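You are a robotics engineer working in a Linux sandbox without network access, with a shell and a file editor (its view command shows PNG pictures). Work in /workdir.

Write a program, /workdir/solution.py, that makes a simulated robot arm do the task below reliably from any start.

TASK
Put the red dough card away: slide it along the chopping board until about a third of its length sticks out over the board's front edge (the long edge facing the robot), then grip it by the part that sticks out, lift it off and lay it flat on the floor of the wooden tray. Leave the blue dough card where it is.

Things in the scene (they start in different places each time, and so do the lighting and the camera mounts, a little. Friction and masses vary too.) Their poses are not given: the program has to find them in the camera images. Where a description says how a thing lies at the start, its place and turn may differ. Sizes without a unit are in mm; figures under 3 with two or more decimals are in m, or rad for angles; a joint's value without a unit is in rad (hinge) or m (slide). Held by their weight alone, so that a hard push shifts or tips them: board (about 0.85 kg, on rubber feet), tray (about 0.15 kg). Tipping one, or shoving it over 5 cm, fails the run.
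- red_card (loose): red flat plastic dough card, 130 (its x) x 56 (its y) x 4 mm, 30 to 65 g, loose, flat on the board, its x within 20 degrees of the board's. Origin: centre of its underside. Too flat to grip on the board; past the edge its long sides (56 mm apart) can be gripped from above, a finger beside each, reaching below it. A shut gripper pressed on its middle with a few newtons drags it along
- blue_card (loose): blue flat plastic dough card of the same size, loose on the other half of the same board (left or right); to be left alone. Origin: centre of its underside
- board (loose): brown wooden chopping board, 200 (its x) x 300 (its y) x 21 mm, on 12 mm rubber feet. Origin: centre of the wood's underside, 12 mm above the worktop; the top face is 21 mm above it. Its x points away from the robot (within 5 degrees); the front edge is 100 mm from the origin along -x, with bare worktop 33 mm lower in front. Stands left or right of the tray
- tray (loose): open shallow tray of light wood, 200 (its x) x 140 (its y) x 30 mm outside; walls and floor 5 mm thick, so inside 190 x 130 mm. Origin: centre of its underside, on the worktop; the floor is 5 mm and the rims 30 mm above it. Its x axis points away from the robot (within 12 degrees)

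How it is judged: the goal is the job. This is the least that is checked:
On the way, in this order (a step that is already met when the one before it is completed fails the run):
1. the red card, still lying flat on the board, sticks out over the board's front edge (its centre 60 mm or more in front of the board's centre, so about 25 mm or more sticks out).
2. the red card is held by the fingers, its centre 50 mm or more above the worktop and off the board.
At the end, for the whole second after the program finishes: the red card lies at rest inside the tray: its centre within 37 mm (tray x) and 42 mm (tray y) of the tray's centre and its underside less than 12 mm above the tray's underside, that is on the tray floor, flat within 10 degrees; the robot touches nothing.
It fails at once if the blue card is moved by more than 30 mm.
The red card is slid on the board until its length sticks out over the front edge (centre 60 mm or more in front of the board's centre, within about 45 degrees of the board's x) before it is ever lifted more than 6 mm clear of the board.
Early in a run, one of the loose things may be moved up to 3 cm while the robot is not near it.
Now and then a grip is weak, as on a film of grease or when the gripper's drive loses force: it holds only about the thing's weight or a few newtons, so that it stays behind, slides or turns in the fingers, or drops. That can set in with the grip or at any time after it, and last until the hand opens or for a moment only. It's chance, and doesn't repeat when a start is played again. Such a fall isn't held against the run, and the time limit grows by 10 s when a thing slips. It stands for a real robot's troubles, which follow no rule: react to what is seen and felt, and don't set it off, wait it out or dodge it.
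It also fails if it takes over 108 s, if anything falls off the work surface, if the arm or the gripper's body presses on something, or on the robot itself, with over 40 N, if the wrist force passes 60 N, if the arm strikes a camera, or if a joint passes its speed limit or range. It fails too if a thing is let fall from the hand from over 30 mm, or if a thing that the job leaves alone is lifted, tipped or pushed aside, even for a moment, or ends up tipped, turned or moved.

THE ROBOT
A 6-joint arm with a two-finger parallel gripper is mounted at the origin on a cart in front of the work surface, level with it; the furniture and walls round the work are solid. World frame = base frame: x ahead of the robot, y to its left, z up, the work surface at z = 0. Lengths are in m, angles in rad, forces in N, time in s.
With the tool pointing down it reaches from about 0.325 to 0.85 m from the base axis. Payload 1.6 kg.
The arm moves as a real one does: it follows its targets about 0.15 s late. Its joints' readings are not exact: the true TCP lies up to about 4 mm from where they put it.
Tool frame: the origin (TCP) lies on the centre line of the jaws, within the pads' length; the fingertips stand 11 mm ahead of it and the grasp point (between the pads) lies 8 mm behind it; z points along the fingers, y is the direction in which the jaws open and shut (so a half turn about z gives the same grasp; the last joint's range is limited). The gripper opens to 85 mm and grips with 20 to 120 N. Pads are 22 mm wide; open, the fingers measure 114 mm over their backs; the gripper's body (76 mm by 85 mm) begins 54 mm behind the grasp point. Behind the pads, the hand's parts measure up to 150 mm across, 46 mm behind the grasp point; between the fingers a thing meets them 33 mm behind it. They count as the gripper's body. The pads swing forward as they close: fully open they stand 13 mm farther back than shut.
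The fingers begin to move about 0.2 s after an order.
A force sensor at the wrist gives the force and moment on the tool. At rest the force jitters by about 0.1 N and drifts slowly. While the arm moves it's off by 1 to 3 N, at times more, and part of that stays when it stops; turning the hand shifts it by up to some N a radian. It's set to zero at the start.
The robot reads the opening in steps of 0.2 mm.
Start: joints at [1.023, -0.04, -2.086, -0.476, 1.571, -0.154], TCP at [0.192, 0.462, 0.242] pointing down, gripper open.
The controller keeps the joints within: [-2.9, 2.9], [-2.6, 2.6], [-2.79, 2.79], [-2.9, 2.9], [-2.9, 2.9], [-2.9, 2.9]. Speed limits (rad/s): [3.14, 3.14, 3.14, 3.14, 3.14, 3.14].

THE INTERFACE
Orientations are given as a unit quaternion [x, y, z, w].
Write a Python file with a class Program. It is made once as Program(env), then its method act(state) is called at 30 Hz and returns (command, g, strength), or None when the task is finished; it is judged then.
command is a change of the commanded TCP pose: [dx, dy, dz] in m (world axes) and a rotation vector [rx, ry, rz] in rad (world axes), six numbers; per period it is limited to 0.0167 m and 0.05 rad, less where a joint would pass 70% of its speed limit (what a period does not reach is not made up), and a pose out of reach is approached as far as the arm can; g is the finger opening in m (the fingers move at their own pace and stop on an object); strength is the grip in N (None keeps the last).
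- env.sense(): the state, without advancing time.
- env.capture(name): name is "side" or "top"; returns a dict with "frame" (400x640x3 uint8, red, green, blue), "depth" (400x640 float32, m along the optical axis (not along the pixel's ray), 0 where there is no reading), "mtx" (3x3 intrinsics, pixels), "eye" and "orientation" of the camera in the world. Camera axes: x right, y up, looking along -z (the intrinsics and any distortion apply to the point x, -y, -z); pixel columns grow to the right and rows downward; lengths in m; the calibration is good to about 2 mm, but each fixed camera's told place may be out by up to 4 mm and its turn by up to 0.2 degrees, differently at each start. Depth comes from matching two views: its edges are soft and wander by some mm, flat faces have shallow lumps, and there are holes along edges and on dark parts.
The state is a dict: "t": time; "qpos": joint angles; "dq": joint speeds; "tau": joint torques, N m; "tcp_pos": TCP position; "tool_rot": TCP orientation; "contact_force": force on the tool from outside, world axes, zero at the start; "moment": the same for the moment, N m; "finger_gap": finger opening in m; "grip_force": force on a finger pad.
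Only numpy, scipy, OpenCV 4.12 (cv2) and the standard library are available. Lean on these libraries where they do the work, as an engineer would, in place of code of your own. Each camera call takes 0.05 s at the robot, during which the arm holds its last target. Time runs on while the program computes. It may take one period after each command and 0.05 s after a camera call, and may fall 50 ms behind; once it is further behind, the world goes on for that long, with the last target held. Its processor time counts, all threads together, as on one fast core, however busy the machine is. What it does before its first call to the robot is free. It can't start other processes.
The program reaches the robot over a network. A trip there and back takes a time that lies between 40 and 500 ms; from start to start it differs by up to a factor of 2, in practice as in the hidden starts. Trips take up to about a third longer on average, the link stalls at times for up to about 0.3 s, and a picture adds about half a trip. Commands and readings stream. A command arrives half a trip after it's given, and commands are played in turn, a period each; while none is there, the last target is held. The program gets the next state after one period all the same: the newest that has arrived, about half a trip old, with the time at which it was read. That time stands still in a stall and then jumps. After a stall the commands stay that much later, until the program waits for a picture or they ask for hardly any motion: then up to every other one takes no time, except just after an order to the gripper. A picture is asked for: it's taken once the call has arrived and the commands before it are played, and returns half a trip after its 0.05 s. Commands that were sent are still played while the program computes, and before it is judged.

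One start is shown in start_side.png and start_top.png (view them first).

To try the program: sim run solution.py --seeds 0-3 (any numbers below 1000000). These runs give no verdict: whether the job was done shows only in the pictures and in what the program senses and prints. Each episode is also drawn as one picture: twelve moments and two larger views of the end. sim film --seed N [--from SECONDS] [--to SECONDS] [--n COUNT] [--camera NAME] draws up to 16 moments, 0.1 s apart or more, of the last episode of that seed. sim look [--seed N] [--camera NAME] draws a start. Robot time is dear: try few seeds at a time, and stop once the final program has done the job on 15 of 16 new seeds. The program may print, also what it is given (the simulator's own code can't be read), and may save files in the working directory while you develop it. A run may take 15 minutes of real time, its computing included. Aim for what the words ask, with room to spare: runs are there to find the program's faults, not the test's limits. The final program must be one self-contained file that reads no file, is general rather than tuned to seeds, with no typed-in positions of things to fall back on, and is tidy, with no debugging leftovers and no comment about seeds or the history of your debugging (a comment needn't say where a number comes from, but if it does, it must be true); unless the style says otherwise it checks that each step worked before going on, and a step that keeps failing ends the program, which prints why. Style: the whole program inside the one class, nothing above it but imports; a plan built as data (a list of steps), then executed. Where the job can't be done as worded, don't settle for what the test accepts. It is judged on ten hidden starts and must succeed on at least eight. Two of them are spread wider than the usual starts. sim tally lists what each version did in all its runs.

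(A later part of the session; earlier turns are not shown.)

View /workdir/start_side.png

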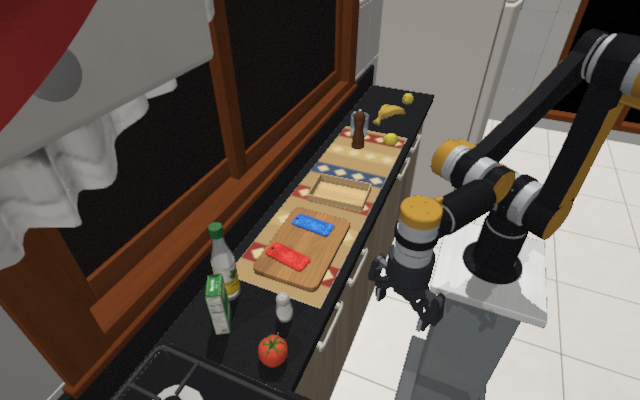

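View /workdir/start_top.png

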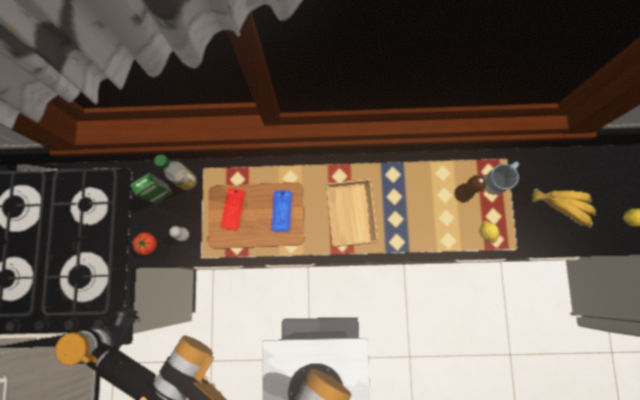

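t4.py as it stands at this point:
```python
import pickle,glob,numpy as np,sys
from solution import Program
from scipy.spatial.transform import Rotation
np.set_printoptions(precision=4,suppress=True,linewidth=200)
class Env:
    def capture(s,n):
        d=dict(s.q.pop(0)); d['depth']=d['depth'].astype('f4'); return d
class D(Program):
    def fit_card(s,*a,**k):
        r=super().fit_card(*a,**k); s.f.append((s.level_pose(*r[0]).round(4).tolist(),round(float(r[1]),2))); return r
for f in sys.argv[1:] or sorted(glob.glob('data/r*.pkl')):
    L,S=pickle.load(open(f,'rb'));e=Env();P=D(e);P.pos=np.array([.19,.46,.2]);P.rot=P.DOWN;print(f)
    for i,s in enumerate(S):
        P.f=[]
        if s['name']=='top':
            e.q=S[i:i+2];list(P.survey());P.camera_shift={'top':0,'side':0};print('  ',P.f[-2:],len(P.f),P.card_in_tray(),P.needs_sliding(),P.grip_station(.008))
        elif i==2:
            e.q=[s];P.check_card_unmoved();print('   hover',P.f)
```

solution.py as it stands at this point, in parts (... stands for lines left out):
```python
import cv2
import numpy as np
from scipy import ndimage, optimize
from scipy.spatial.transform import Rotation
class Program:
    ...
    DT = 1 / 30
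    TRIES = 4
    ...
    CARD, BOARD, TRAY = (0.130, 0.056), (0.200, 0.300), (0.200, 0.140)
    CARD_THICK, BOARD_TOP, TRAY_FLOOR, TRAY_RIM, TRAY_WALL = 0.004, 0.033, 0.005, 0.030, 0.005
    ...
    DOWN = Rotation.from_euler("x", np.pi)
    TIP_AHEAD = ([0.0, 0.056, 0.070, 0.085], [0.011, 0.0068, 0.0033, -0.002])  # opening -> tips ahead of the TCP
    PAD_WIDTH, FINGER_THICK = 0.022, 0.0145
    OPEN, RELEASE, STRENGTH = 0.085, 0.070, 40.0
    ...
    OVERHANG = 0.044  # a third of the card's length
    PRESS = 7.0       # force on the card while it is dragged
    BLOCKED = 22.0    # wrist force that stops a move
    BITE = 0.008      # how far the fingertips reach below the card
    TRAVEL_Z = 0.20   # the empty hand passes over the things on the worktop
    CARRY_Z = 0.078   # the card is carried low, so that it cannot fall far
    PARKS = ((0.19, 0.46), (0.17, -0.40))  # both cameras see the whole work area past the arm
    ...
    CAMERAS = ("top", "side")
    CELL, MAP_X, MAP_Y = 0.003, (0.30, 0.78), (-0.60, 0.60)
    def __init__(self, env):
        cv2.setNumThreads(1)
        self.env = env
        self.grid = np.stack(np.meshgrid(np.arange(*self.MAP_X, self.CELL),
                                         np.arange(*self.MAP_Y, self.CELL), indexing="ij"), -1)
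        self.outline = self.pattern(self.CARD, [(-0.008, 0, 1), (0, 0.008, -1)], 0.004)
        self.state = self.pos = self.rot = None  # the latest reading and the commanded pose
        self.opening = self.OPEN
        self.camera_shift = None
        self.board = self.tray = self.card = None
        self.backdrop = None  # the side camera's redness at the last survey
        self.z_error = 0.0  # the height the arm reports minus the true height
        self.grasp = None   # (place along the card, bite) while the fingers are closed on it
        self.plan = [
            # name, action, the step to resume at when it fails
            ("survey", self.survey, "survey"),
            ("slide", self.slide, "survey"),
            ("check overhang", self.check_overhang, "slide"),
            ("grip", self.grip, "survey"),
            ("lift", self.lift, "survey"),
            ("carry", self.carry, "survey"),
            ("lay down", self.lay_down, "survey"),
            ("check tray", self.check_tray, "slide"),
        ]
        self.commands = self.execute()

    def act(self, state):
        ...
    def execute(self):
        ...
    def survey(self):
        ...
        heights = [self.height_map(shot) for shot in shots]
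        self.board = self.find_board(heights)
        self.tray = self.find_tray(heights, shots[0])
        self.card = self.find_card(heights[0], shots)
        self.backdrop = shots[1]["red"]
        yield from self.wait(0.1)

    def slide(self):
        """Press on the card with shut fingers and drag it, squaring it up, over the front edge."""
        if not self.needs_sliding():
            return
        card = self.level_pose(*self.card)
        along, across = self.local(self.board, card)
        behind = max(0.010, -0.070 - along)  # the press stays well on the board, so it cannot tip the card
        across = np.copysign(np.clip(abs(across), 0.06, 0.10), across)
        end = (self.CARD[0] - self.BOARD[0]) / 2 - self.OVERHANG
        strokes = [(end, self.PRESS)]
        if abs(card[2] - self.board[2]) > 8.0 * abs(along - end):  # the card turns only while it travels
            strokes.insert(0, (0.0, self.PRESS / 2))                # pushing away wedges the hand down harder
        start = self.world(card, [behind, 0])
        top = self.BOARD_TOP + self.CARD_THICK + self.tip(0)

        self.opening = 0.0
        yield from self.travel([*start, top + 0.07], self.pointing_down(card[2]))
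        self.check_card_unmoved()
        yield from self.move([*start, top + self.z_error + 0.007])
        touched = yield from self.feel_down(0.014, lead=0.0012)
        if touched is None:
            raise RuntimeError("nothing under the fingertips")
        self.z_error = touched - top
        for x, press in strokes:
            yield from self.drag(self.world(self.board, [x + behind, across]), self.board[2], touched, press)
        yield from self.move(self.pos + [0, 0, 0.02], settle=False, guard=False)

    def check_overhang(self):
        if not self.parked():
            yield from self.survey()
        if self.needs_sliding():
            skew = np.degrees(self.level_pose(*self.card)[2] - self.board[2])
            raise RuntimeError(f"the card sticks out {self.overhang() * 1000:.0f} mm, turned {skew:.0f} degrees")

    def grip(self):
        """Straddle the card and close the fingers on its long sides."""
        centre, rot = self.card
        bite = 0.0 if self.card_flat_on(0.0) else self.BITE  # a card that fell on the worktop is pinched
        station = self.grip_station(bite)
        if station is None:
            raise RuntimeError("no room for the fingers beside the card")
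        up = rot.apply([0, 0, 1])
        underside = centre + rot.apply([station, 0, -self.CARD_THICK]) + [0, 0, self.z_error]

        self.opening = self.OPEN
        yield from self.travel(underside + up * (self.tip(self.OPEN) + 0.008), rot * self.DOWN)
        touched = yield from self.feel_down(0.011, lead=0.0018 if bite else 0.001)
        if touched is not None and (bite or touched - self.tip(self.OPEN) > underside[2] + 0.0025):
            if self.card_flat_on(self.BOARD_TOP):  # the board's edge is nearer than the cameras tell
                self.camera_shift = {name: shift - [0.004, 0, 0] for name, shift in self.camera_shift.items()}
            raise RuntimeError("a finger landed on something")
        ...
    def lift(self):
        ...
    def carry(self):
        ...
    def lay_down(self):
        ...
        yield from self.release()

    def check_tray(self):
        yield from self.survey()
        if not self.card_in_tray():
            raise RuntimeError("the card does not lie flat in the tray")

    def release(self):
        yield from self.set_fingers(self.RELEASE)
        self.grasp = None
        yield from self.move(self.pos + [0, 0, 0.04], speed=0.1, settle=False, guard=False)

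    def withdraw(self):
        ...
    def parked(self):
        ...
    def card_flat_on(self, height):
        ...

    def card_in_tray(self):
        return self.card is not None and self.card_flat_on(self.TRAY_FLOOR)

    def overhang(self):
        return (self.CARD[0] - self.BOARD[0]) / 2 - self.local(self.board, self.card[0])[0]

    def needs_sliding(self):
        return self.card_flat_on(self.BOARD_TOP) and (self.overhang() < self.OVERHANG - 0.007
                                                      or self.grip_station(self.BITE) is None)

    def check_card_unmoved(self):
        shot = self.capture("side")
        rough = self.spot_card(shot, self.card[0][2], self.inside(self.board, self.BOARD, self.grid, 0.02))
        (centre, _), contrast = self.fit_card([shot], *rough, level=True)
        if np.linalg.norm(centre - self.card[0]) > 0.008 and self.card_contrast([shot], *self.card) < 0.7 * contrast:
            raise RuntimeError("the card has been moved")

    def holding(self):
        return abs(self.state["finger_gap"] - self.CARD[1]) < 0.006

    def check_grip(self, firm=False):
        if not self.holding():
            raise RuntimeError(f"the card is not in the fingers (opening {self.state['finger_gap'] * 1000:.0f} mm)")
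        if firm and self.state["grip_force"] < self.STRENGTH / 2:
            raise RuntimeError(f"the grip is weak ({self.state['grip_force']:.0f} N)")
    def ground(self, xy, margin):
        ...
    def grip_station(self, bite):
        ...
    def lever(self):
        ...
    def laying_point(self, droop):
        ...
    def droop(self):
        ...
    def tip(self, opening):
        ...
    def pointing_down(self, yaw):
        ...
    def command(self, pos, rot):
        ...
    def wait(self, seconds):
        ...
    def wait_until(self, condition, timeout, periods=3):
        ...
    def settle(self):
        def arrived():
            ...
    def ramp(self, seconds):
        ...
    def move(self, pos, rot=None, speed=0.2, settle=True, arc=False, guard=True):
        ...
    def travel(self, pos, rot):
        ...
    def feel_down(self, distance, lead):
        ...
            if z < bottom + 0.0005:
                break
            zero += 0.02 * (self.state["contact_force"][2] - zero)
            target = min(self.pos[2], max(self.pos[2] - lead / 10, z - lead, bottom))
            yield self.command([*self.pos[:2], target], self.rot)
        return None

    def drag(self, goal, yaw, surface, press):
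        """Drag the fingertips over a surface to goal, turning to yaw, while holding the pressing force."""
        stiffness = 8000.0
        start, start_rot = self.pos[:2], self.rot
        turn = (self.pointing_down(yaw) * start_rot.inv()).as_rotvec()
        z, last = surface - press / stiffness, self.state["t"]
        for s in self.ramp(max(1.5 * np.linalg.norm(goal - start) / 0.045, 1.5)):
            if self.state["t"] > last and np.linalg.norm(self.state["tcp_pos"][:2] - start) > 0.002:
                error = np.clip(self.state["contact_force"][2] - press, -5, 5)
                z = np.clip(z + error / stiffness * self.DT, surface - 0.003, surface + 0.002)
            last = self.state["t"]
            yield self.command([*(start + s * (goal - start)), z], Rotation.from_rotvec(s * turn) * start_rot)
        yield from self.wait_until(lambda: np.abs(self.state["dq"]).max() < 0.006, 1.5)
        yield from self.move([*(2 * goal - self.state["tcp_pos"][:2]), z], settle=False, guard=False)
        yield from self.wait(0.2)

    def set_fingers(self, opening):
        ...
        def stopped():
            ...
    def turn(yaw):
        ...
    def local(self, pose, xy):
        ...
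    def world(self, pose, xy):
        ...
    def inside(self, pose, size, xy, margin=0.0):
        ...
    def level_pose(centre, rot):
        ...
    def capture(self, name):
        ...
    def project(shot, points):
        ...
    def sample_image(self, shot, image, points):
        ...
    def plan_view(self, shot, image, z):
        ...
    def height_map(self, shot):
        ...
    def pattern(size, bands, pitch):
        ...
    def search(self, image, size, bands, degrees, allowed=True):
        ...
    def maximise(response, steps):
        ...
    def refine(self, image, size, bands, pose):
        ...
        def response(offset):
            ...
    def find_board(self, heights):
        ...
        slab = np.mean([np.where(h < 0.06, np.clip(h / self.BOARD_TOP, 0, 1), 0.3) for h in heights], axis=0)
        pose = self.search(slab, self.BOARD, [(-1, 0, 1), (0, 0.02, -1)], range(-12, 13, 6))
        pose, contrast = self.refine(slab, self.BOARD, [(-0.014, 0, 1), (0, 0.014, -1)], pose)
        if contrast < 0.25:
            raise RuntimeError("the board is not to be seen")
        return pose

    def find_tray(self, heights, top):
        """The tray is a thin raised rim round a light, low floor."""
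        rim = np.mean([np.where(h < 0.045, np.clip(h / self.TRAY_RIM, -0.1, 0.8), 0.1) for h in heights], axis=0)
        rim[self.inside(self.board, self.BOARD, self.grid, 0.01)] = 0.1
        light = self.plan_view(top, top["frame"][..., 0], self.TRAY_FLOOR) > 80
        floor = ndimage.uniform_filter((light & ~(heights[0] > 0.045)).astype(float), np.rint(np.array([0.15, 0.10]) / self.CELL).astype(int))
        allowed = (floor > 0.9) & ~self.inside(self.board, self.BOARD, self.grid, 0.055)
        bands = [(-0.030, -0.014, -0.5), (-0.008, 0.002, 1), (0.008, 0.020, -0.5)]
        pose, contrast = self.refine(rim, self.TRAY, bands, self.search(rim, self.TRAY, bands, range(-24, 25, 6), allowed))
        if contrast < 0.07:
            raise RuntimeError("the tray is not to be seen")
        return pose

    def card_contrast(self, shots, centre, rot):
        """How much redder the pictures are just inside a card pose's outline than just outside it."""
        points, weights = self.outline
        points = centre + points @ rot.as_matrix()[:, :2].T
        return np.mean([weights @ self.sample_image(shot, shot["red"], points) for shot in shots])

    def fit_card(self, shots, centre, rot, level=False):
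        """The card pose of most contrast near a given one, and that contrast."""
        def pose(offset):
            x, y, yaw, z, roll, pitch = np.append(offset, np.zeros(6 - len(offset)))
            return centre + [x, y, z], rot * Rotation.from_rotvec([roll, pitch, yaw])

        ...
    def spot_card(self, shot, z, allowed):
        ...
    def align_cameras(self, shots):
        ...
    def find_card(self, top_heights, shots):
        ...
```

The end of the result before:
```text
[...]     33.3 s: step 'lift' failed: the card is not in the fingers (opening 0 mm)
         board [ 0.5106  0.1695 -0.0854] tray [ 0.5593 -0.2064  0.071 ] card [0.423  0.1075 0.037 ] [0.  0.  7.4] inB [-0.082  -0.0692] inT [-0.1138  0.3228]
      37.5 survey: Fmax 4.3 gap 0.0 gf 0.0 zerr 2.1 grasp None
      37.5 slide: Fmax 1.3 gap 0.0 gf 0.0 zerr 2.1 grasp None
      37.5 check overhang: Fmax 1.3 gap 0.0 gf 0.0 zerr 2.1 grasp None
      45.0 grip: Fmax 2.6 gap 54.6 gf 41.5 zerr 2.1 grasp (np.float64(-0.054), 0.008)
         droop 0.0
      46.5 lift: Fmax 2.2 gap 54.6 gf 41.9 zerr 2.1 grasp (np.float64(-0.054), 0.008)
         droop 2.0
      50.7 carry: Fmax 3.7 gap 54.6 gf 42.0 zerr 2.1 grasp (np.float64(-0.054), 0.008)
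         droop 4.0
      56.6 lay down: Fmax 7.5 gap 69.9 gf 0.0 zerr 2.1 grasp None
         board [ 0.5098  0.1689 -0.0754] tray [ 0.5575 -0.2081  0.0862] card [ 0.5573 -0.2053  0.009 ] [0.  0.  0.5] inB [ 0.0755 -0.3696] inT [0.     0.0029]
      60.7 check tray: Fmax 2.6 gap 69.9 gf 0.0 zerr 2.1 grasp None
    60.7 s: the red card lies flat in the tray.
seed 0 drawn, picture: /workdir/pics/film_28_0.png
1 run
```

```bash
cd /workdir; cat > t6.py <<'E'
import pickle,glob,numpy as np,sys,cv2
from solution import Program
class Env:
    def capture(s,n):
        d=dict(s.q.pop(0)); d['depth']=d['depth'].astype('f4'); return d
rows=[]
for f,k in (('70f5bc',2),('16949976',1),('62596d',2),('8634de',1)):
    L,S=pickle.load(open(f'data/r{f}.pkl','rb'));e=Env();P=Program(e)
    i=[i for i,s in enumerate(S) if s['name']=='top'][k];e.q=S[i:i+2]
    sh=[P.capture(n) for n in P.CAMERAS];H=[P.height_map(s) for s in sh]
    ims=[cv2.applyColorMap(np.clip(np.nan_to_num(h,nan=-1)/.03*255+40,0,255).astype('u1'),2) for h in H]
    ims+=[P.plan_view(s,s['frame'],.03)[...,::-1].astype('u1') for s in sh]
    c=slice(40,170) if f!='8634de' else slice(200,330)
    rows.append(np.hstack([cv2.resize(im[:,c][::-1,::-1],None,fx=3,fy=3,interpolation=0) for im in ims]))
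cv2.imwrite('o.png',np.vstack(rows))
E
python3 t6.py
```

View /workdir/o.png

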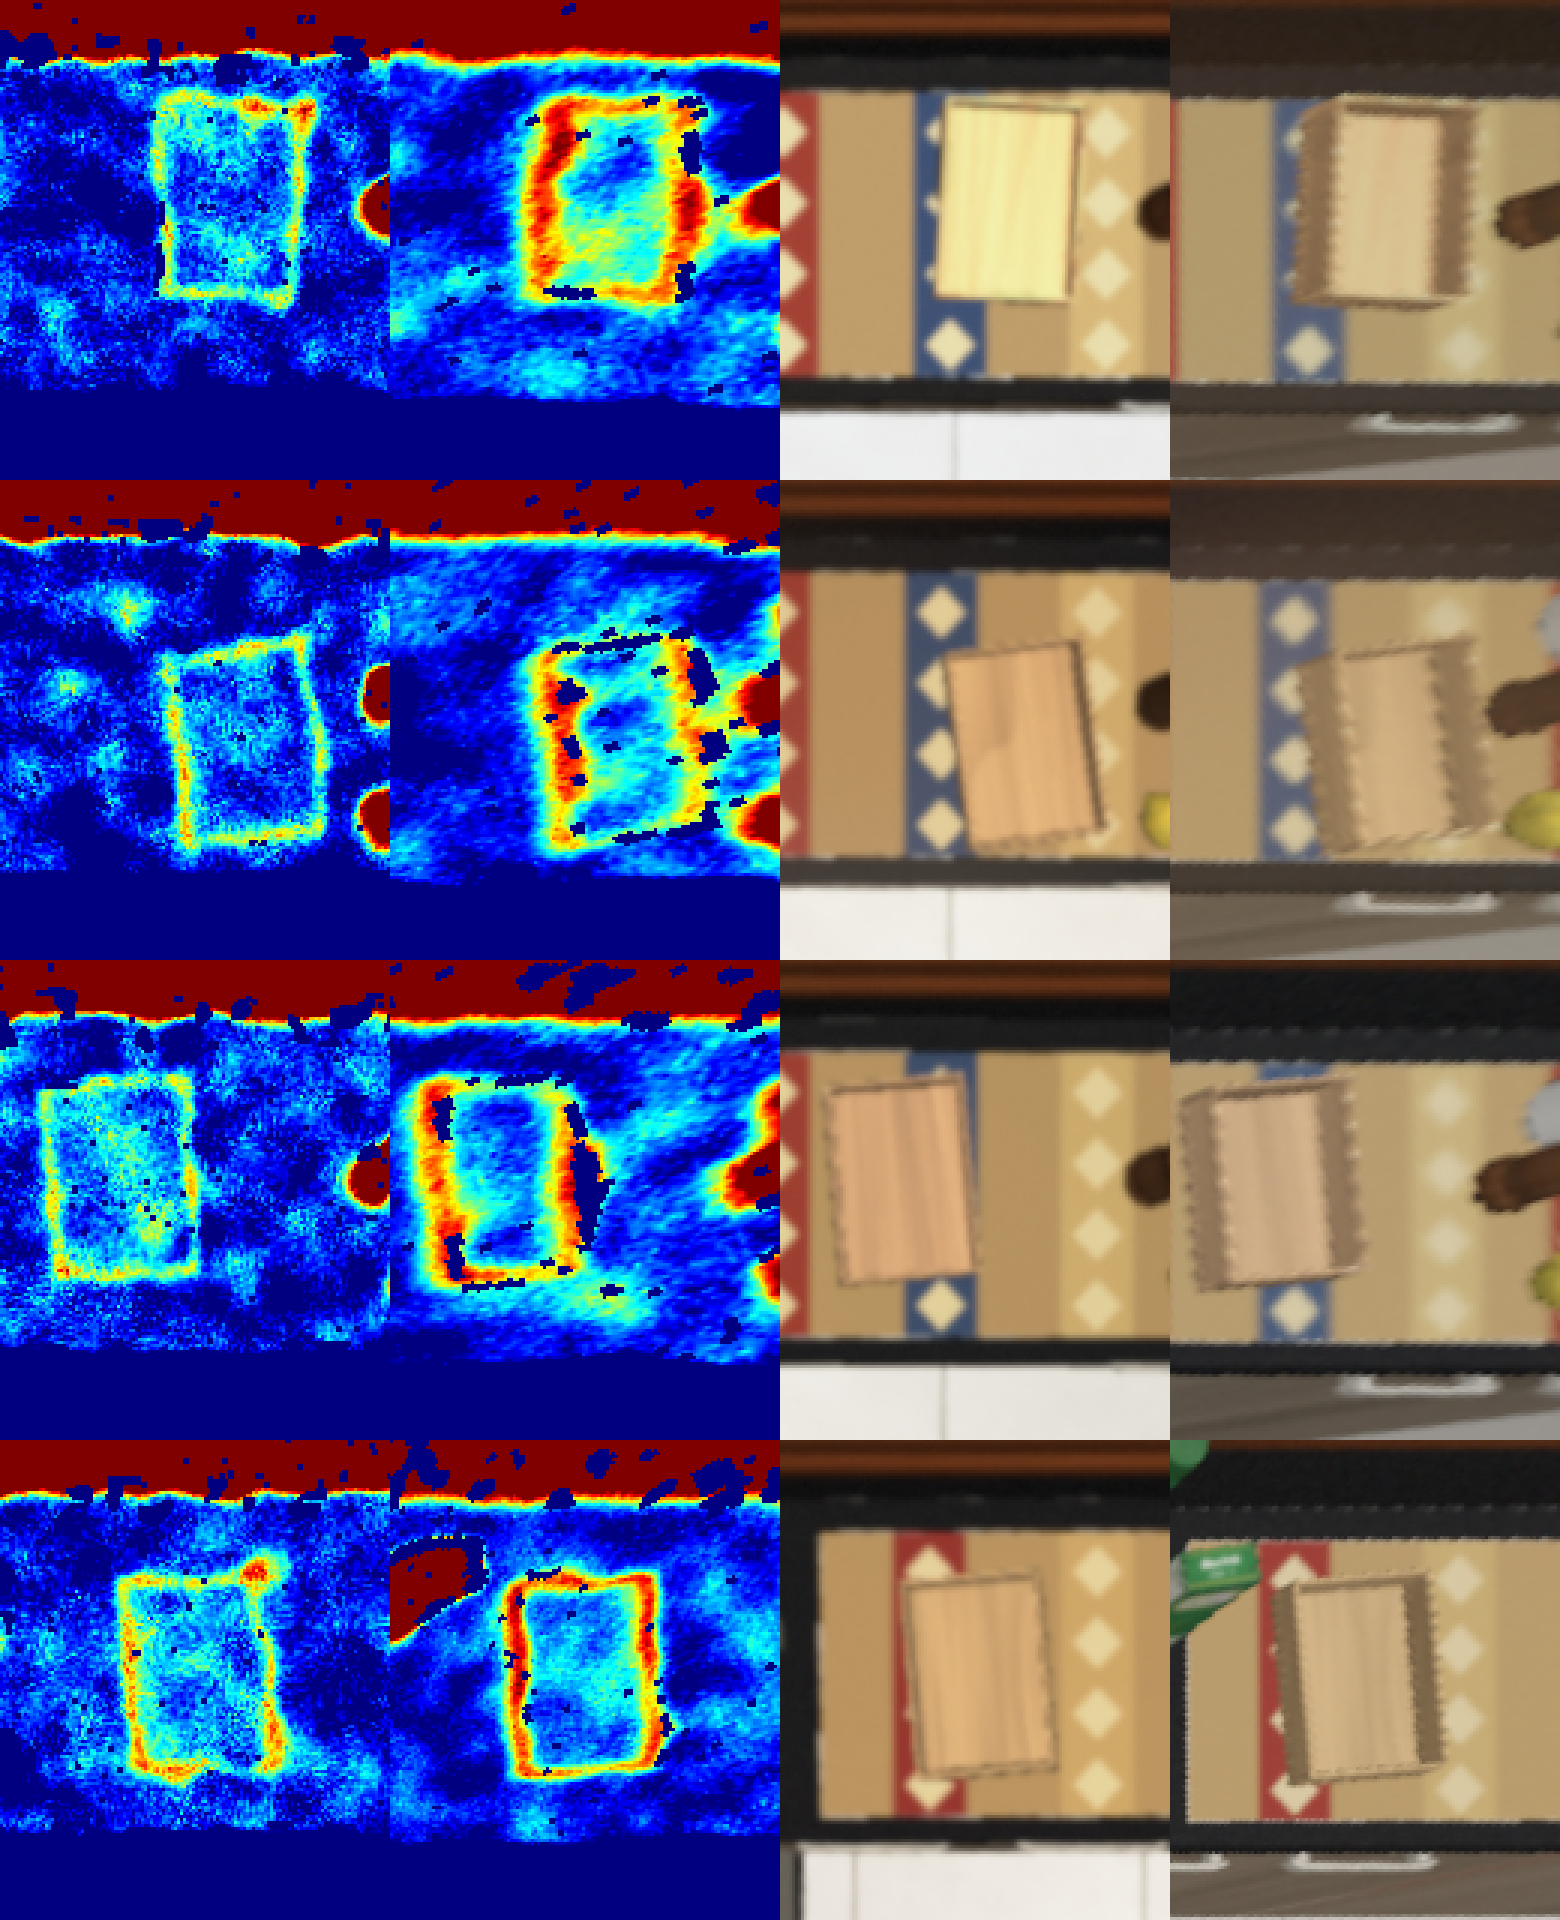

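```bash
cd /workdir; cat > edit.py <<'E'
s=open('solution.py').read()
def between(a,b,new):
    global s
    i=s.index(a); j=s.index(b,i) if b else len(s)
    s=s[:i]+new+s[j:]
def rep(a,b):
    global s
    assert s.count(a)==1,a
    s=s.replace(a,b)
between("    def find_tray(","    def card_contrast(",'''    def find_tray(self, heights, top):
        """The tray is a thin raised rim round a light, low floor."""
        light = self.plan_view(top, top["frame"][..., 0], self.TRAY_RIM) > 80
        rims = []
        for height in heights:
            tall = ndimage.binary_dilation(height > 0.045, iterations=5)  # with the soft skirt depth gives it
            known = light & ~tall & (height > -0.015) & ~self.inside(self.board, self.BOARD, self.grid, 0.012)
            rims.append(np.where(known, np.clip(height / self.TRAY_RIM, -0.1, 0.8), 0.1))
        rim = np.average(rims, axis=0, weights=[2, 1])
        window = np.rint(np.array([0.17, 0.10]) / self.CELL).astype(int)
        floor = ndimage.uniform_filter((light & ~(heights[0] > 0.045)).astype(float), window)
        allowed = (floor > 0.93) & ~self.inside(self.board, self.BOARD, self.grid, 0.055)
        bands = [(-0.030, -0.014, -0.5), (-0.008, 0.002, 1), (0.008, 0.020, -0.5)]
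        rough = self.search(rim, self.TRAY, bands, range(-24, 25, 4), allowed)
        pose, contrast = self.refine(rim, self.TRAY, bands, rough)
        if contrast < 0.1:
            raise RuntimeError("the tray is not to be seen")
        return pose

''')
open('solution.py','w').write(s)
E
python3 edit.py; cat > t7.py <<'E'
import pickle,glob,numpy as np,sys
from solution import Program
np.set_printoptions(precision=3,suppress=True,linewidth=200)
class Env:
    def capture(s,n):
        d=dict(s.q.pop(0)); d['depth']=d['depth'].astype('f4'); return d
class D(Program):
    def search(s,im,size,bands,deg,allowed=True):
        p=super().search(im,size,bands,deg,allowed)
        if size in(s.TRAY,s.BOARD):
            q=super().search(im,size,bands,deg,allowed&(np.linalg.norm(s.grid-p[:2],axis=-1)>.03))
            b=bands if size==s.TRAY else [(-0.014, 0, 1), (0, 0.014, -1)]
            pts,w=s.pattern(size,bands,.002)
            from scipy import ndimage
            f=lambda p:w@ndimage.map_coordinates(im,((s.world(p,pts)-s.grid[0,0])/s.CELL).T,order=1)
            s.m[size]=np.array([f(p),f(q)])
        return p
for f in sys.argv[1:] or sorted(glob.glob('data/r*.pkl')):
    L,S=pickle.load(open(f,'rb'));e=Env();P=D(e);P.m={};P.pos=np.array([.19,.46,.2]);P.rot=P.DOWN;print(f)
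    for i,s in enumerate(S):
        if s['name']=='top':
            e.q=S[i:i+2];list(P.survey());P.camera_shift={'top':0,'side':0};print('  ',P.tray,P.m[P.TRAY],'board',P.m[P.BOARD],P.grip_station(.008))
E
python3 t7.py
```

```text
data/r15866486.pkl
   [ 0.555 -0.194  0.094] [0.194 0.091] board [0.751 0.562] None
   [ 0.56  -0.21   0.125] [0.232 0.104] board [0.703 0.523] -0.052000000000000005
   [ 0.558 -0.212  0.112] [0.216 0.103] board [0.75 0.57] None
data/r15866493.pkl
   [ 0.564  0.168 -0.128] [0.247 0.109] board [0.697 0.569] None
   [ 0.583  0.16  -0.115] [0.229 0.114] board [0.665 0.524] -0.048
   [ 0.583  0.16  -0.127] [0.24  0.119] board [0.713 0.579] None
data/r15866524.pkl
   [ 0.504 -0.271 -0.172] [0.221 0.092] board [0.717 0.537] None
   [ 0.519 -0.26  -0.189] [0.208 0.092] board [0.672 0.512] -0.042
   [ 0.517 -0.258 -0.21 ] [0.226 0.098] board [0.711 0.538] None
data/r15866777.pkl
   [ 0.585  0.094 -0.041] [0.255 0.105] board [0.709 0.597] None
   [ 0.609  0.083 -0.036] [0.273 0.103] board [0.651 0.536] -0.044
   [ 0.607  0.083 -0.006] [0.245 0.089] board [0.681 0.576] None
data/r16249163.pkl
   [0.565 0.168 0.111] [0.275 0.11 ] board [0.713 0.56 ] None
   [0.552 0.162 0.111] [0.263 0.107] board [0.668 0.52 ] -0.042
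data/r16249164.pkl
   [0.576 0.148 0.191] [0.27  0.131] board [0.703 0.579] None
   [0.594 0.157 0.188] [0.276 0.115] board [0.655 0.523] -0.044
data/r16249166.pkl
   [ 0.561 -0.322 -0.043] [0.253 0.125] board [0.706 0.54 ] None
   [ 0.578 -0.319 -0.053] [0.222 0.113] board [0.648 0.512] -0.05
data/r16249582.pkl
   [ 0.565 -0.229 -0.041] [0.207 0.095] board [0.764 0.59 ] None
   [ 0.587 -0.23  -0.065] [0.236 0.095] board [0.701 0.522] -0.042
data/r16949883.pkl
   [ 0.503  0.25  -0.213] [0.302 0.137] board [0.686 0.554] None
   [ 0.497  0.224 -0.197] [0.293 0.157] board [0.674 0.536] -0.044
   [ 0.497  0.223 -0.204] [0.288 0.161] board [0.685 0.553] None
   [ 0.498  0.223 -0.205] [0.286 0.151] board [0.683 0.554] None
data/r16949943.pkl
   [ 0.566 -0.278 -0.095] [0.206 0.092] board [0.738 0.589] None
   [ 0.556 -0.251 -0.156] [0.201 0.088] board [0.681 0.527] -0.04
   [ 0.556 -0.25  -0.137] [0.201 0.074] board [0.716 0.561] None
data/r16949976.pkl
   [ 0.51  -0.313  0.099] [0.198 0.118] board [0.695 0.559] None
   [ 0.515 -0.336  0.119] [0.177 0.088] board [0.678 0.524] -0.042
   [ 0.514 -0.332  0.123] [0.164 0.087] board [0.713 0.569] 0.0
   [ 0.513 -0.33   0.106] [0.182 0.102] board [0.714 0.563] None
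data/r62596d.pkl
   [ 0.555 -0.194  0.094] [0.194 0.091] board [0.751 0.562] None
   [ 0.559 -0.209  0.104] [0.235 0.114] board [0.715 0.542] -0.052000000000000005
   [ 0.56  -0.21   0.067] [0.203 0.102] board [0.717 0.527] -0.054
   [ 0.558 -0.211  0.097] [0.221 0.118] board [0.747 0.569] None
data/r70f5bc.pkl
   [ 0.564 -0.322 -0.031] [0.235 0.118] board [0.699 0.549] None
   [ 0.579 -0.32  -0.043] [0.219 0.122] board [0.663 0.51 ] -0.054
   [ 0.578 -0.322 -0.051] [0.223 0.11 ] board [0.654 0.511] -0.056
   [ 0.579 -0.321 -0.018] [0.219 0.114] board [0.7   0.548] None
   [ 0.58  -0.32  -0.056] [0.207 0.108] board [0.691 0.548] None
   [ 0.579 -0.32  -0.049] [0.19  0.106] board [0.689 0.539] None
data/r8634de.pkl
   [0.523 0.197 0.07 ] [0.293 0.15 ] board [0.679 0.562] None
   [0.544 0.191 0.073] [0.3   0.141] board [0.658 0.542] -0.05
   [0.544 0.192 0.085] [0.3   0.143] board [0.648 0.523] -0.044
   [0.544 0.191 0.071] [0.294 0.137] board [0.697 0.562] None
data/r884e09.pkl
   [ 0.531 -0.263 -0.059] [0.226 0.104] board [0.733 0.552] None
   [ 0.551 -0.251 -0.066] [0.227 0.089] board [0.696 0.532] -0.056
   [ 0.553 -0.249 -0.046] [0.256 0.102] board [0.678 0.521] -0.054
   [ 0.552 -0.251 -0.042] [0.214 0.114] board [0.75  0.562] None
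data/r88e808.pkl
   [0.523 0.197 0.07 ] [0.293 0.15 ] board [0.679 0.562] None
   [0.543 0.191 0.071] [0.287 0.137] board [0.653 0.534] -0.042
   [0.542 0.192 0.067] [0.308 0.147] board [0.698 0.588] None
data/r9ade7b.pkl
   [ 0.529 -0.192  0.046] [0.262 0.108] board [0.726 0.59 ] None
   [ 0.529 -0.209  0.05 ] [0.281 0.107] board [0.7   0.545] -0.042
   [ 0.53  -0.208  0.042] [0.262 0.115] board [0.711 0.567] None
data/rb070cb.pkl
   [0.51  0.231 0.139] [0.302 0.141] board [0.694 0.584] None
   [0.504 0.214 0.132] [0.288 0.129] board [0.661 0.526] -0.048
   [0.505 0.213 0.135] [0.271 0.14 ] board [0.685 0.564] None
```

```bash
cd /workdir; cat > edit.py <<'E'
s=open('solution.py').read()
def between(a,b,new):
    global s
    i=s.index(a); j=s.index(b,i) if b else len(s)
    s=s[:i]+new+s[j:]
def rep(a,b):
    global s
    assert s.count(a)==1,a
    s=s.replace(a,b)
rep('''            ("grip", self.grip''','''            ("square up", self.square_up, "survey"),
            ("grip", self.grip''')
between("    def slide(","    def lift(",'''    def slide(self):
        """Press on the card with shut fingers and drag it over the front edge, turning it square on the way."""
        if not self.needs_sliding():
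            return
        card = self.level_pose(*self.card)
        start = self.world(card, [self.BEHIND, 0])
        top = self.BOARD_TOP + self.CARD_THICK + self.tip(0)

        self.opening = 0.0
        yield from self.travel([*start, top + 0.07], self.pointing_down(card[2]))
        self.check_card_unmoved()
        yield from self.move([*start, top + self.z_error + 0.007])
        touched = yield from self.feel_down(0.014, lead=0.0012)
        if touched is None:
            raise RuntimeError("nothing under the fingertips")
        self.z_error = touched - top
        yield from self.drag(self.slide_goal(), self.board[2], touched)
        yield from self.move(self.pos + [0, 0, 0.02], settle=False, guard=False)

    def check_overhang(self):
        if not self.parked():
            yield from self.survey()
        if self.needs_sliding():
            raise RuntimeError(f"the card sticks out only {self.overhang() * 1000:.0f} mm")

    def square_up(self):
        """A card that did not turn with the drag is turned between the fingertips, still lying on the board."""
        if not self.needs_squaring():
            return
        yield from self.close_on_card(self.BEHIND, 0.0)
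        yield from self.move([*self.slide_goal(), self.pos[2] + 0.001], self.pointing_down(self.board[2]), speed=0.04)
        yield from self.release()
        yield from self.survey()
        if self.needs_squaring() or self.needs_sliding():
            raise RuntimeError("the card does not lie square over the edge")

    def grip(self):
        """Grip the card's long sides where it sticks out; one that has fallen on the worktop is pinched there."""
        bite = 0.0 if self.card_flat_on(0.0) else self.BITE
        station = self.grip_station(bite)
        if station is None:
            raise RuntimeError("no room for the fingers beside the card")
        yield from self.close_on_card(station, bite)
        self.check_grip(firm=True)

''')
rep('''    def release(self):''','''    # ------------------------------------------------------------- the fingers

    def close_on_card(self, station, bite):
        """Straddle the card at a place along it and close, with the tips `bite` below its underside."""
        centre, rot = self.card
        up = rot.apply([0, 0, 1])
        underside = centre + rot.apply([station, 0, -self.CARD_THICK]) + [0, 0, self.z_error]

        self.opening = self.OPEN
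        yield from self.travel(underside + up * (self.tip(self.OPEN) + 0.008), rot * self.DOWN)
        touched = yield from self.feel_down(0.011, lead=0.0018 if bite else 0.001)
        if bite:
            if touched is not None:
                if self.card_flat_on(self.BOARD_TOP):  # the board's edge is nearer than the cameras tell
                    self.camera_shift = {name: shift - [0.004, 0, 0] for name, shift in self.camera_shift.items()}
                raise RuntimeError("a finger landed on something")
            yield from self.move(underside + up * (self.tip(self.CARD[1]) - bite))
        else:
            if touched is None or touched - self.tip(self.OPEN) > underside[2] + 0.0025:
                raise RuntimeError("the fingertips did not find the surface beside the card")
            for opening in (self.RELEASE, self.CARD[1]):  # the tips swing down as they close, so rise in stages
                yield from self.move([*self.pos[:2], touched - self.tip(self.OPEN) + self.tip(opening) + 0.0003],
                                     guard=False)
                yield from self.set_fingers(opening)
        self.grasp = (station, bite)
        yield from self.set_fingers(0.0)
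        self.check_grip()

    def release(self):''')
between("    def needs_sliding(","    def check_card_unmoved",'''    def needs_sliding(self):
        return self.card_flat_on(self.BOARD_TOP) and self.overhang() < self.OVERHANG - 0.007

    def needs_squaring(self):
        skew = abs(self.level_pose(*self.card)[2] - self.board[2])
        return self.card_flat_on(self.BOARD_TOP) and (skew > np.radians(12) or self.grip_station(self.BITE) is None)

    def slide_goal(self):
        """Where the fingertips end when the card lies square over the edge, on its own half of the board."""
        across = self.local(self.board, self.card[0])[1]
        along = (self.CARD[0] - self.BOARD[0]) / 2 - self.OVERHANG + self.BEHIND
        return self.world(self.board, [along, np.copysign(np.clip(abs(across), 0.06, 0.10), across)])

''')
rep("    BLOCKED =","    BEHIND = 0.010    # the card is pressed this far behind its centre, so that it cannot tip over the edge\n    BLOCKED =")
rep("def drag(self, goal, yaw, surface, press):","def drag(self, goal, yaw, surface):")
rep("surface - press / stiffness","surface - self.PRESS / stiffness")
rep("[2] - press, -5","[2] - self.PRESS, -5")
open('solution.py','w').write(s)
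E
python3 edit.py; cat > inj2.py <<'E'

Dev=Program
class Program(Dev):
    nd=0
    def drag(s,goal,yaw,surf):
        s.nd+=1
        if s.nd==1: yaw=s.level_pose(*s.card)[2]+.12*np.sign(s.level_pose(*s.card)[2]-yaw)
        yield from super().drag(goal,yaw,surf)
E
cat solution.py devtail.py inj2.py > dev.py; sim run dev.py --seeds 12-13 > o14.txt & sim run dev.py --seeds 6-6 > o8.txt & sim run dev.py --seeds 9-9 > o0.txt; wait; cat o14.txt o8.txt o0.txt
```

```text
seed 12: ran (66.58 s, 1.95 s of it while the program computed)
  peaks (forces smoothed over 0.04 s; joint_speed as a share of its limit): {'wrist_N': 16.54, 'joint_speed': 0.36}
  printed:
    tag 492339
         board [ 0.5184 -0.3156 -0.0576] tray [ 0.5073  0.2154 -0.1534] card [ 0.5354 -0.4034  0.037 ] [  0.    0.  -14.5] inB [ 0.0221 -0.0867] inT [ 0.1224 -0.6073]
      1.7 survey: Fmax 0.2 gap 85.4 gf 0.0 zerr 0.0 grasp None
      15.9 slide: Fmax 11.7 gap -0.0 gf 4.3 zerr 2.6 grasp None
         board [ 0.5175 -0.3149 -0.065 ] tray [ 0.4962  0.2243 -0.1468] card [ 0.4332 -0.394   0.037 ] [  0.    0.  -20.5] inB [-0.079  -0.0844] inT [ 0.028  -0.6208]
      20.0 check overhang: Fmax 9.7 gap 0.0 gf 0.0 zerr 2.6 grasp None
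         board [ 0.519  -0.3145 -0.0576] tray [ 0.4968  0.2247 -0.1627] card [ 0.4347 -0.3905  0.037 ] [ 0.   0.  -4.3] inB [-0.0798 -0.0806] inT [ 0.0383 -0.6171]
      38.1 square up: Fmax 17.1 gap 69.9 gf 0.0 zerr 2.6 grasp None
      45.7 grip: Fmax 3.6 gap 54.6 gf 41.2 zerr 2.6 grasp (np.float64(-0.044), 0.008)
         droop 4.0
      47.3 lift: Fmax 3.4 gap 54.4 gf 43.1 zerr 2.6 grasp (np.float64(-0.044), 0.008)
         droop 6.0
      53.5 carry: Fmax 1.8 gap 54.4 gf 43.1 zerr 2.6 grasp (np.float64(-0.044), 0.008)
         droop 4.0
      60.7 lay down: Fmax 8.1 gap 69.9 gf 0.0 zerr 2.6 grasp None
         board [ 0.5175 -0.3147 -0.0579] tray [ 0.4964  0.2243 -0.1526] card [0.5005 0.2257 0.009 ] [ 0.   0.  -9.7] inB [-0.0482  0.5385] inT [0.0038 0.002 ]
      65.0 check tray: Fmax 6.2 gap 69.9 gf 0.0 zerr 2.6 grasp None
    65.0 s: the red card lies flat in the tray.
seed 13: ran (65.15 s, 1.88 s of it while the program computed)
  peaks (forces smoothed over 0.04 s; joint_speed as a share of its limit): {'wrist_N': 17.65, 'joint_speed': 0.39}
  printed:
    tag 4a73fe
         board [ 0.4907 -0.2588 -0.0276] tray [ 0.5032  0.2495 -0.2165] card [ 0.5116 -0.3433  0.037 ] [  0.    0.  -14.6] inB [ 0.0232 -0.0839] inT [ 0.1356 -0.5772]
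      1.8 survey: Fmax 0.1 gap 85.4 gf 0.0 zerr 0.0 grasp None
      15.4 slide: Fmax 17.7 gap -0.0 gf 4.2 zerr 2.3 grasp None
         board [ 0.4902 -0.2595 -0.0289] tray [ 0.4961  0.2224 -0.2135] card [ 0.4095 -0.3372  0.037 ] [  0.    0.  -21.3] inB [-0.0784 -0.08  ] inT [ 0.0339 -0.5652]
      19.6 check overhang: Fmax 11.1 gap 0.0 gf 0.0 zerr 2.3 grasp None
         board [ 0.4904 -0.2609 -0.0292] tray [ 0.4967  0.2225 -0.1982] card [ 0.4086 -0.3366  0.037 ] [ 0.   0.  -0.8] inB [-0.0796 -0.0781] inT [ 0.0237 -0.5655]
      37.5 square up: Fmax 18.0 gap 69.9 gf 0.0 zerr 2.3 grasp None
      45.1 grip: Fmax 4.7 gap 54.6 gf 41.9 zerr 2.3 grasp (np.float64(-0.044), 0.008)
         droop 0.0
      46.7 lift: Fmax 3.2 gap 54.6 gf 42.1 zerr 2.3 grasp (np.float64(-0.044), 0.008)
         droop 0.0
      52.7 carry: Fmax 2.3 gap 54.6 gf 42.2 zerr 2.3 grasp (np.float64(-0.044), 0.008)
         droop -2.0
      59.4 lay down: Fmax 8.0 gap 69.9 gf 0.0 zerr 2.3 grasp None
         board [ 0.4913 -0.2604 -0.0179] tray [ 0.4959  0.2225 -0.2022] card [0.498  0.2207 0.009 ] [  0.    0.  -12.3] inB [-0.0018  0.4812] inT [ 0.0025 -0.0013]
      63.5 check tray: Fmax 3.0 gap 69.9 gf 0.0 zerr 2.3 grasp None
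    63.5 s: the red card lies flat in the tray.
seed 12 drawn, picture: /workdir/pics/film_32_12.png
seed 13 drawn, picture: /workdir/pics/film_32_13.png
2 run
seed 6: ran (59.09 s, 2.05 s of it while the program computed)
  peaks (forces smoothed over 0.04 s; joint_speed as a share of its limit): {'wrist_N': 18.04, 'joint_speed': 0.35}
  printed:
    tag c2b0ad
         board [ 0.5113  0.1013 -0.0161] tray [ 0.5645 -0.2277 -0.0563] card [0.5366 0.1793 0.037 ] [  0.   0. -15.] inB [0.0241 0.0783] inT [-0.0507  0.4048]
      1.7 survey: Fmax 0.2 gap 85.4 gf 0.0 zerr 0.0 grasp None
      13.1 slide: Fmax 18.6 gap -0.0 gf 3.1 zerr 2.2 grasp None
         board [ 0.5101  0.1003 -0.0254] tray [ 0.5882 -0.2312 -0.0665] card [0.4322 0.1846 0.037 ] [  0.    0.  -22.4] inB [-0.08    0.0823] inT [-0.1833  0.4045]
      16.9 check overhang: Fmax 7.0 gap 0.0 gf 0.0 zerr 2.2 grasp None
         board [ 0.5102  0.1013 -0.0163] tray [ 0.5871 -0.2325 -0.061 ] card [0.4338 0.1844 0.037 ] [ 0.   0.  -0.9] inB [-0.0778  0.0818] inT [-0.1785  0.4067]
      33.6 square up: Fmax 16.2 gap 69.9 gf 0.0 zerr 2.2 grasp None
      40.9 grip: Fmax 4.5 gap 54.6 gf 41.8 zerr 2.2 grasp (np.float64(-0.044), 0.008)
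         droop 0.0
      42.4 lift: Fmax 3.3 gap 54.6 gf 42.2 zerr 2.2 grasp (np.float64(-0.044), 0.008)
         droop 2.0
      47.5 carry: Fmax 9.9 gap 54.6 gf 42.3 zerr 2.2 grasp (np.float64(-0.044), 0.008)
         droop 2.0
      53.3 lay down: Fmax 7.5 gap 69.9 gf 0.0 zerr 2.2 grasp None
         board [ 0.5104  0.1011 -0.0183] tray [ 0.5882 -0.2319 -0.062 ] card [ 0.5861 -0.2322  0.009 ] [ 0.   0.  -3.3] inB [ 0.0818 -0.3319] inT [-0.002  -0.0004]
      57.6 check tray: Fmax 2.2 gap 69.9 gf 0.0 zerr 2.2 grasp None
    57.6 s: the red card lies flat in the tray.
seed 6 drawn, picture: /workdir/pics/film_29_6.png
1 run
seed 9: ran (58.07 s, 1.83 s of it while the program computed)
  peaks (forces smoothed over 0.04 s; joint_speed as a share of its limit): {'wrist_N': 17.42, 'joint_speed': 0.4}
  printed:
    tag 02b7c8
         board [ 0.5285 -0.2925  0.0512] tray [0.5754 0.1489 0.1817] card [ 0.5469 -0.2099  0.037 ] [  0.    0.  -11.7] inB [0.0226 0.0815] inT [-0.0928 -0.3478]
      1.3 survey: Fmax 0.2 gap 85.4 gf 0.0 zerr 0.0 grasp None
      13.4 slide: Fmax 12.6 gap -0.0 gf 4.2 zerr 2.2 grasp None
         board [ 0.5273 -0.2933  0.0553] tray [0.5949 0.1558 0.174 ] card [ 0.4444 -0.2122  0.037 ] [  0.    0.  -11.3] inB [-0.0783  0.0856] inT [-0.212  -0.3363]
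      17.1 check overhang: Fmax 7.8 gap 0.0 gf 0.0 zerr 2.2 grasp None
         board [ 0.5291 -0.2924  0.0408] tray [0.5929 0.1576 0.1745] card [ 0.4454 -0.2041  0.037 ] [0.  0.  3.1] inB [-0.08    0.0916] inT [-0.2081 -0.3305]
      33.4 square up: Fmax 18.0 gap 69.9 gf 0.0 zerr 2.2 grasp None
      40.6 grip: Fmax 3.4 gap 55.4 gf 40.4 zerr 2.2 grasp (np.float64(-0.042), 0.008)
         droop 2.0
      42.0 lift: Fmax 3.7 gap 55.4 gf 40.9 zerr 2.2 grasp (np.float64(-0.042), 0.008)
         droop -2.0
      46.6 carry: Fmax 4.4 gap 55.4 gf 41.0 zerr 2.2 grasp (np.float64(-0.042), 0.008)
         droop -2.0
      52.2 lay down: Fmax 7.1 gap 69.9 gf 0.0 zerr 2.2 grasp None
         board [ 0.5279 -0.2921  0.0501] tray [0.5953 0.1561 0.1538] card [0.5977 0.1578 0.009 ] [0.  0.  2.9] inB [0.0922 0.4459] inT [0.0026 0.0013]
      56.6 check tray: Fmax 2.3 gap 69.9 gf 0.0 zerr 2.2 grasp None
    56.6 s: the red card lies flat in the tray.
seed 9 drawn, picture: /workdir/pics/film_30_9.png
1 run
```

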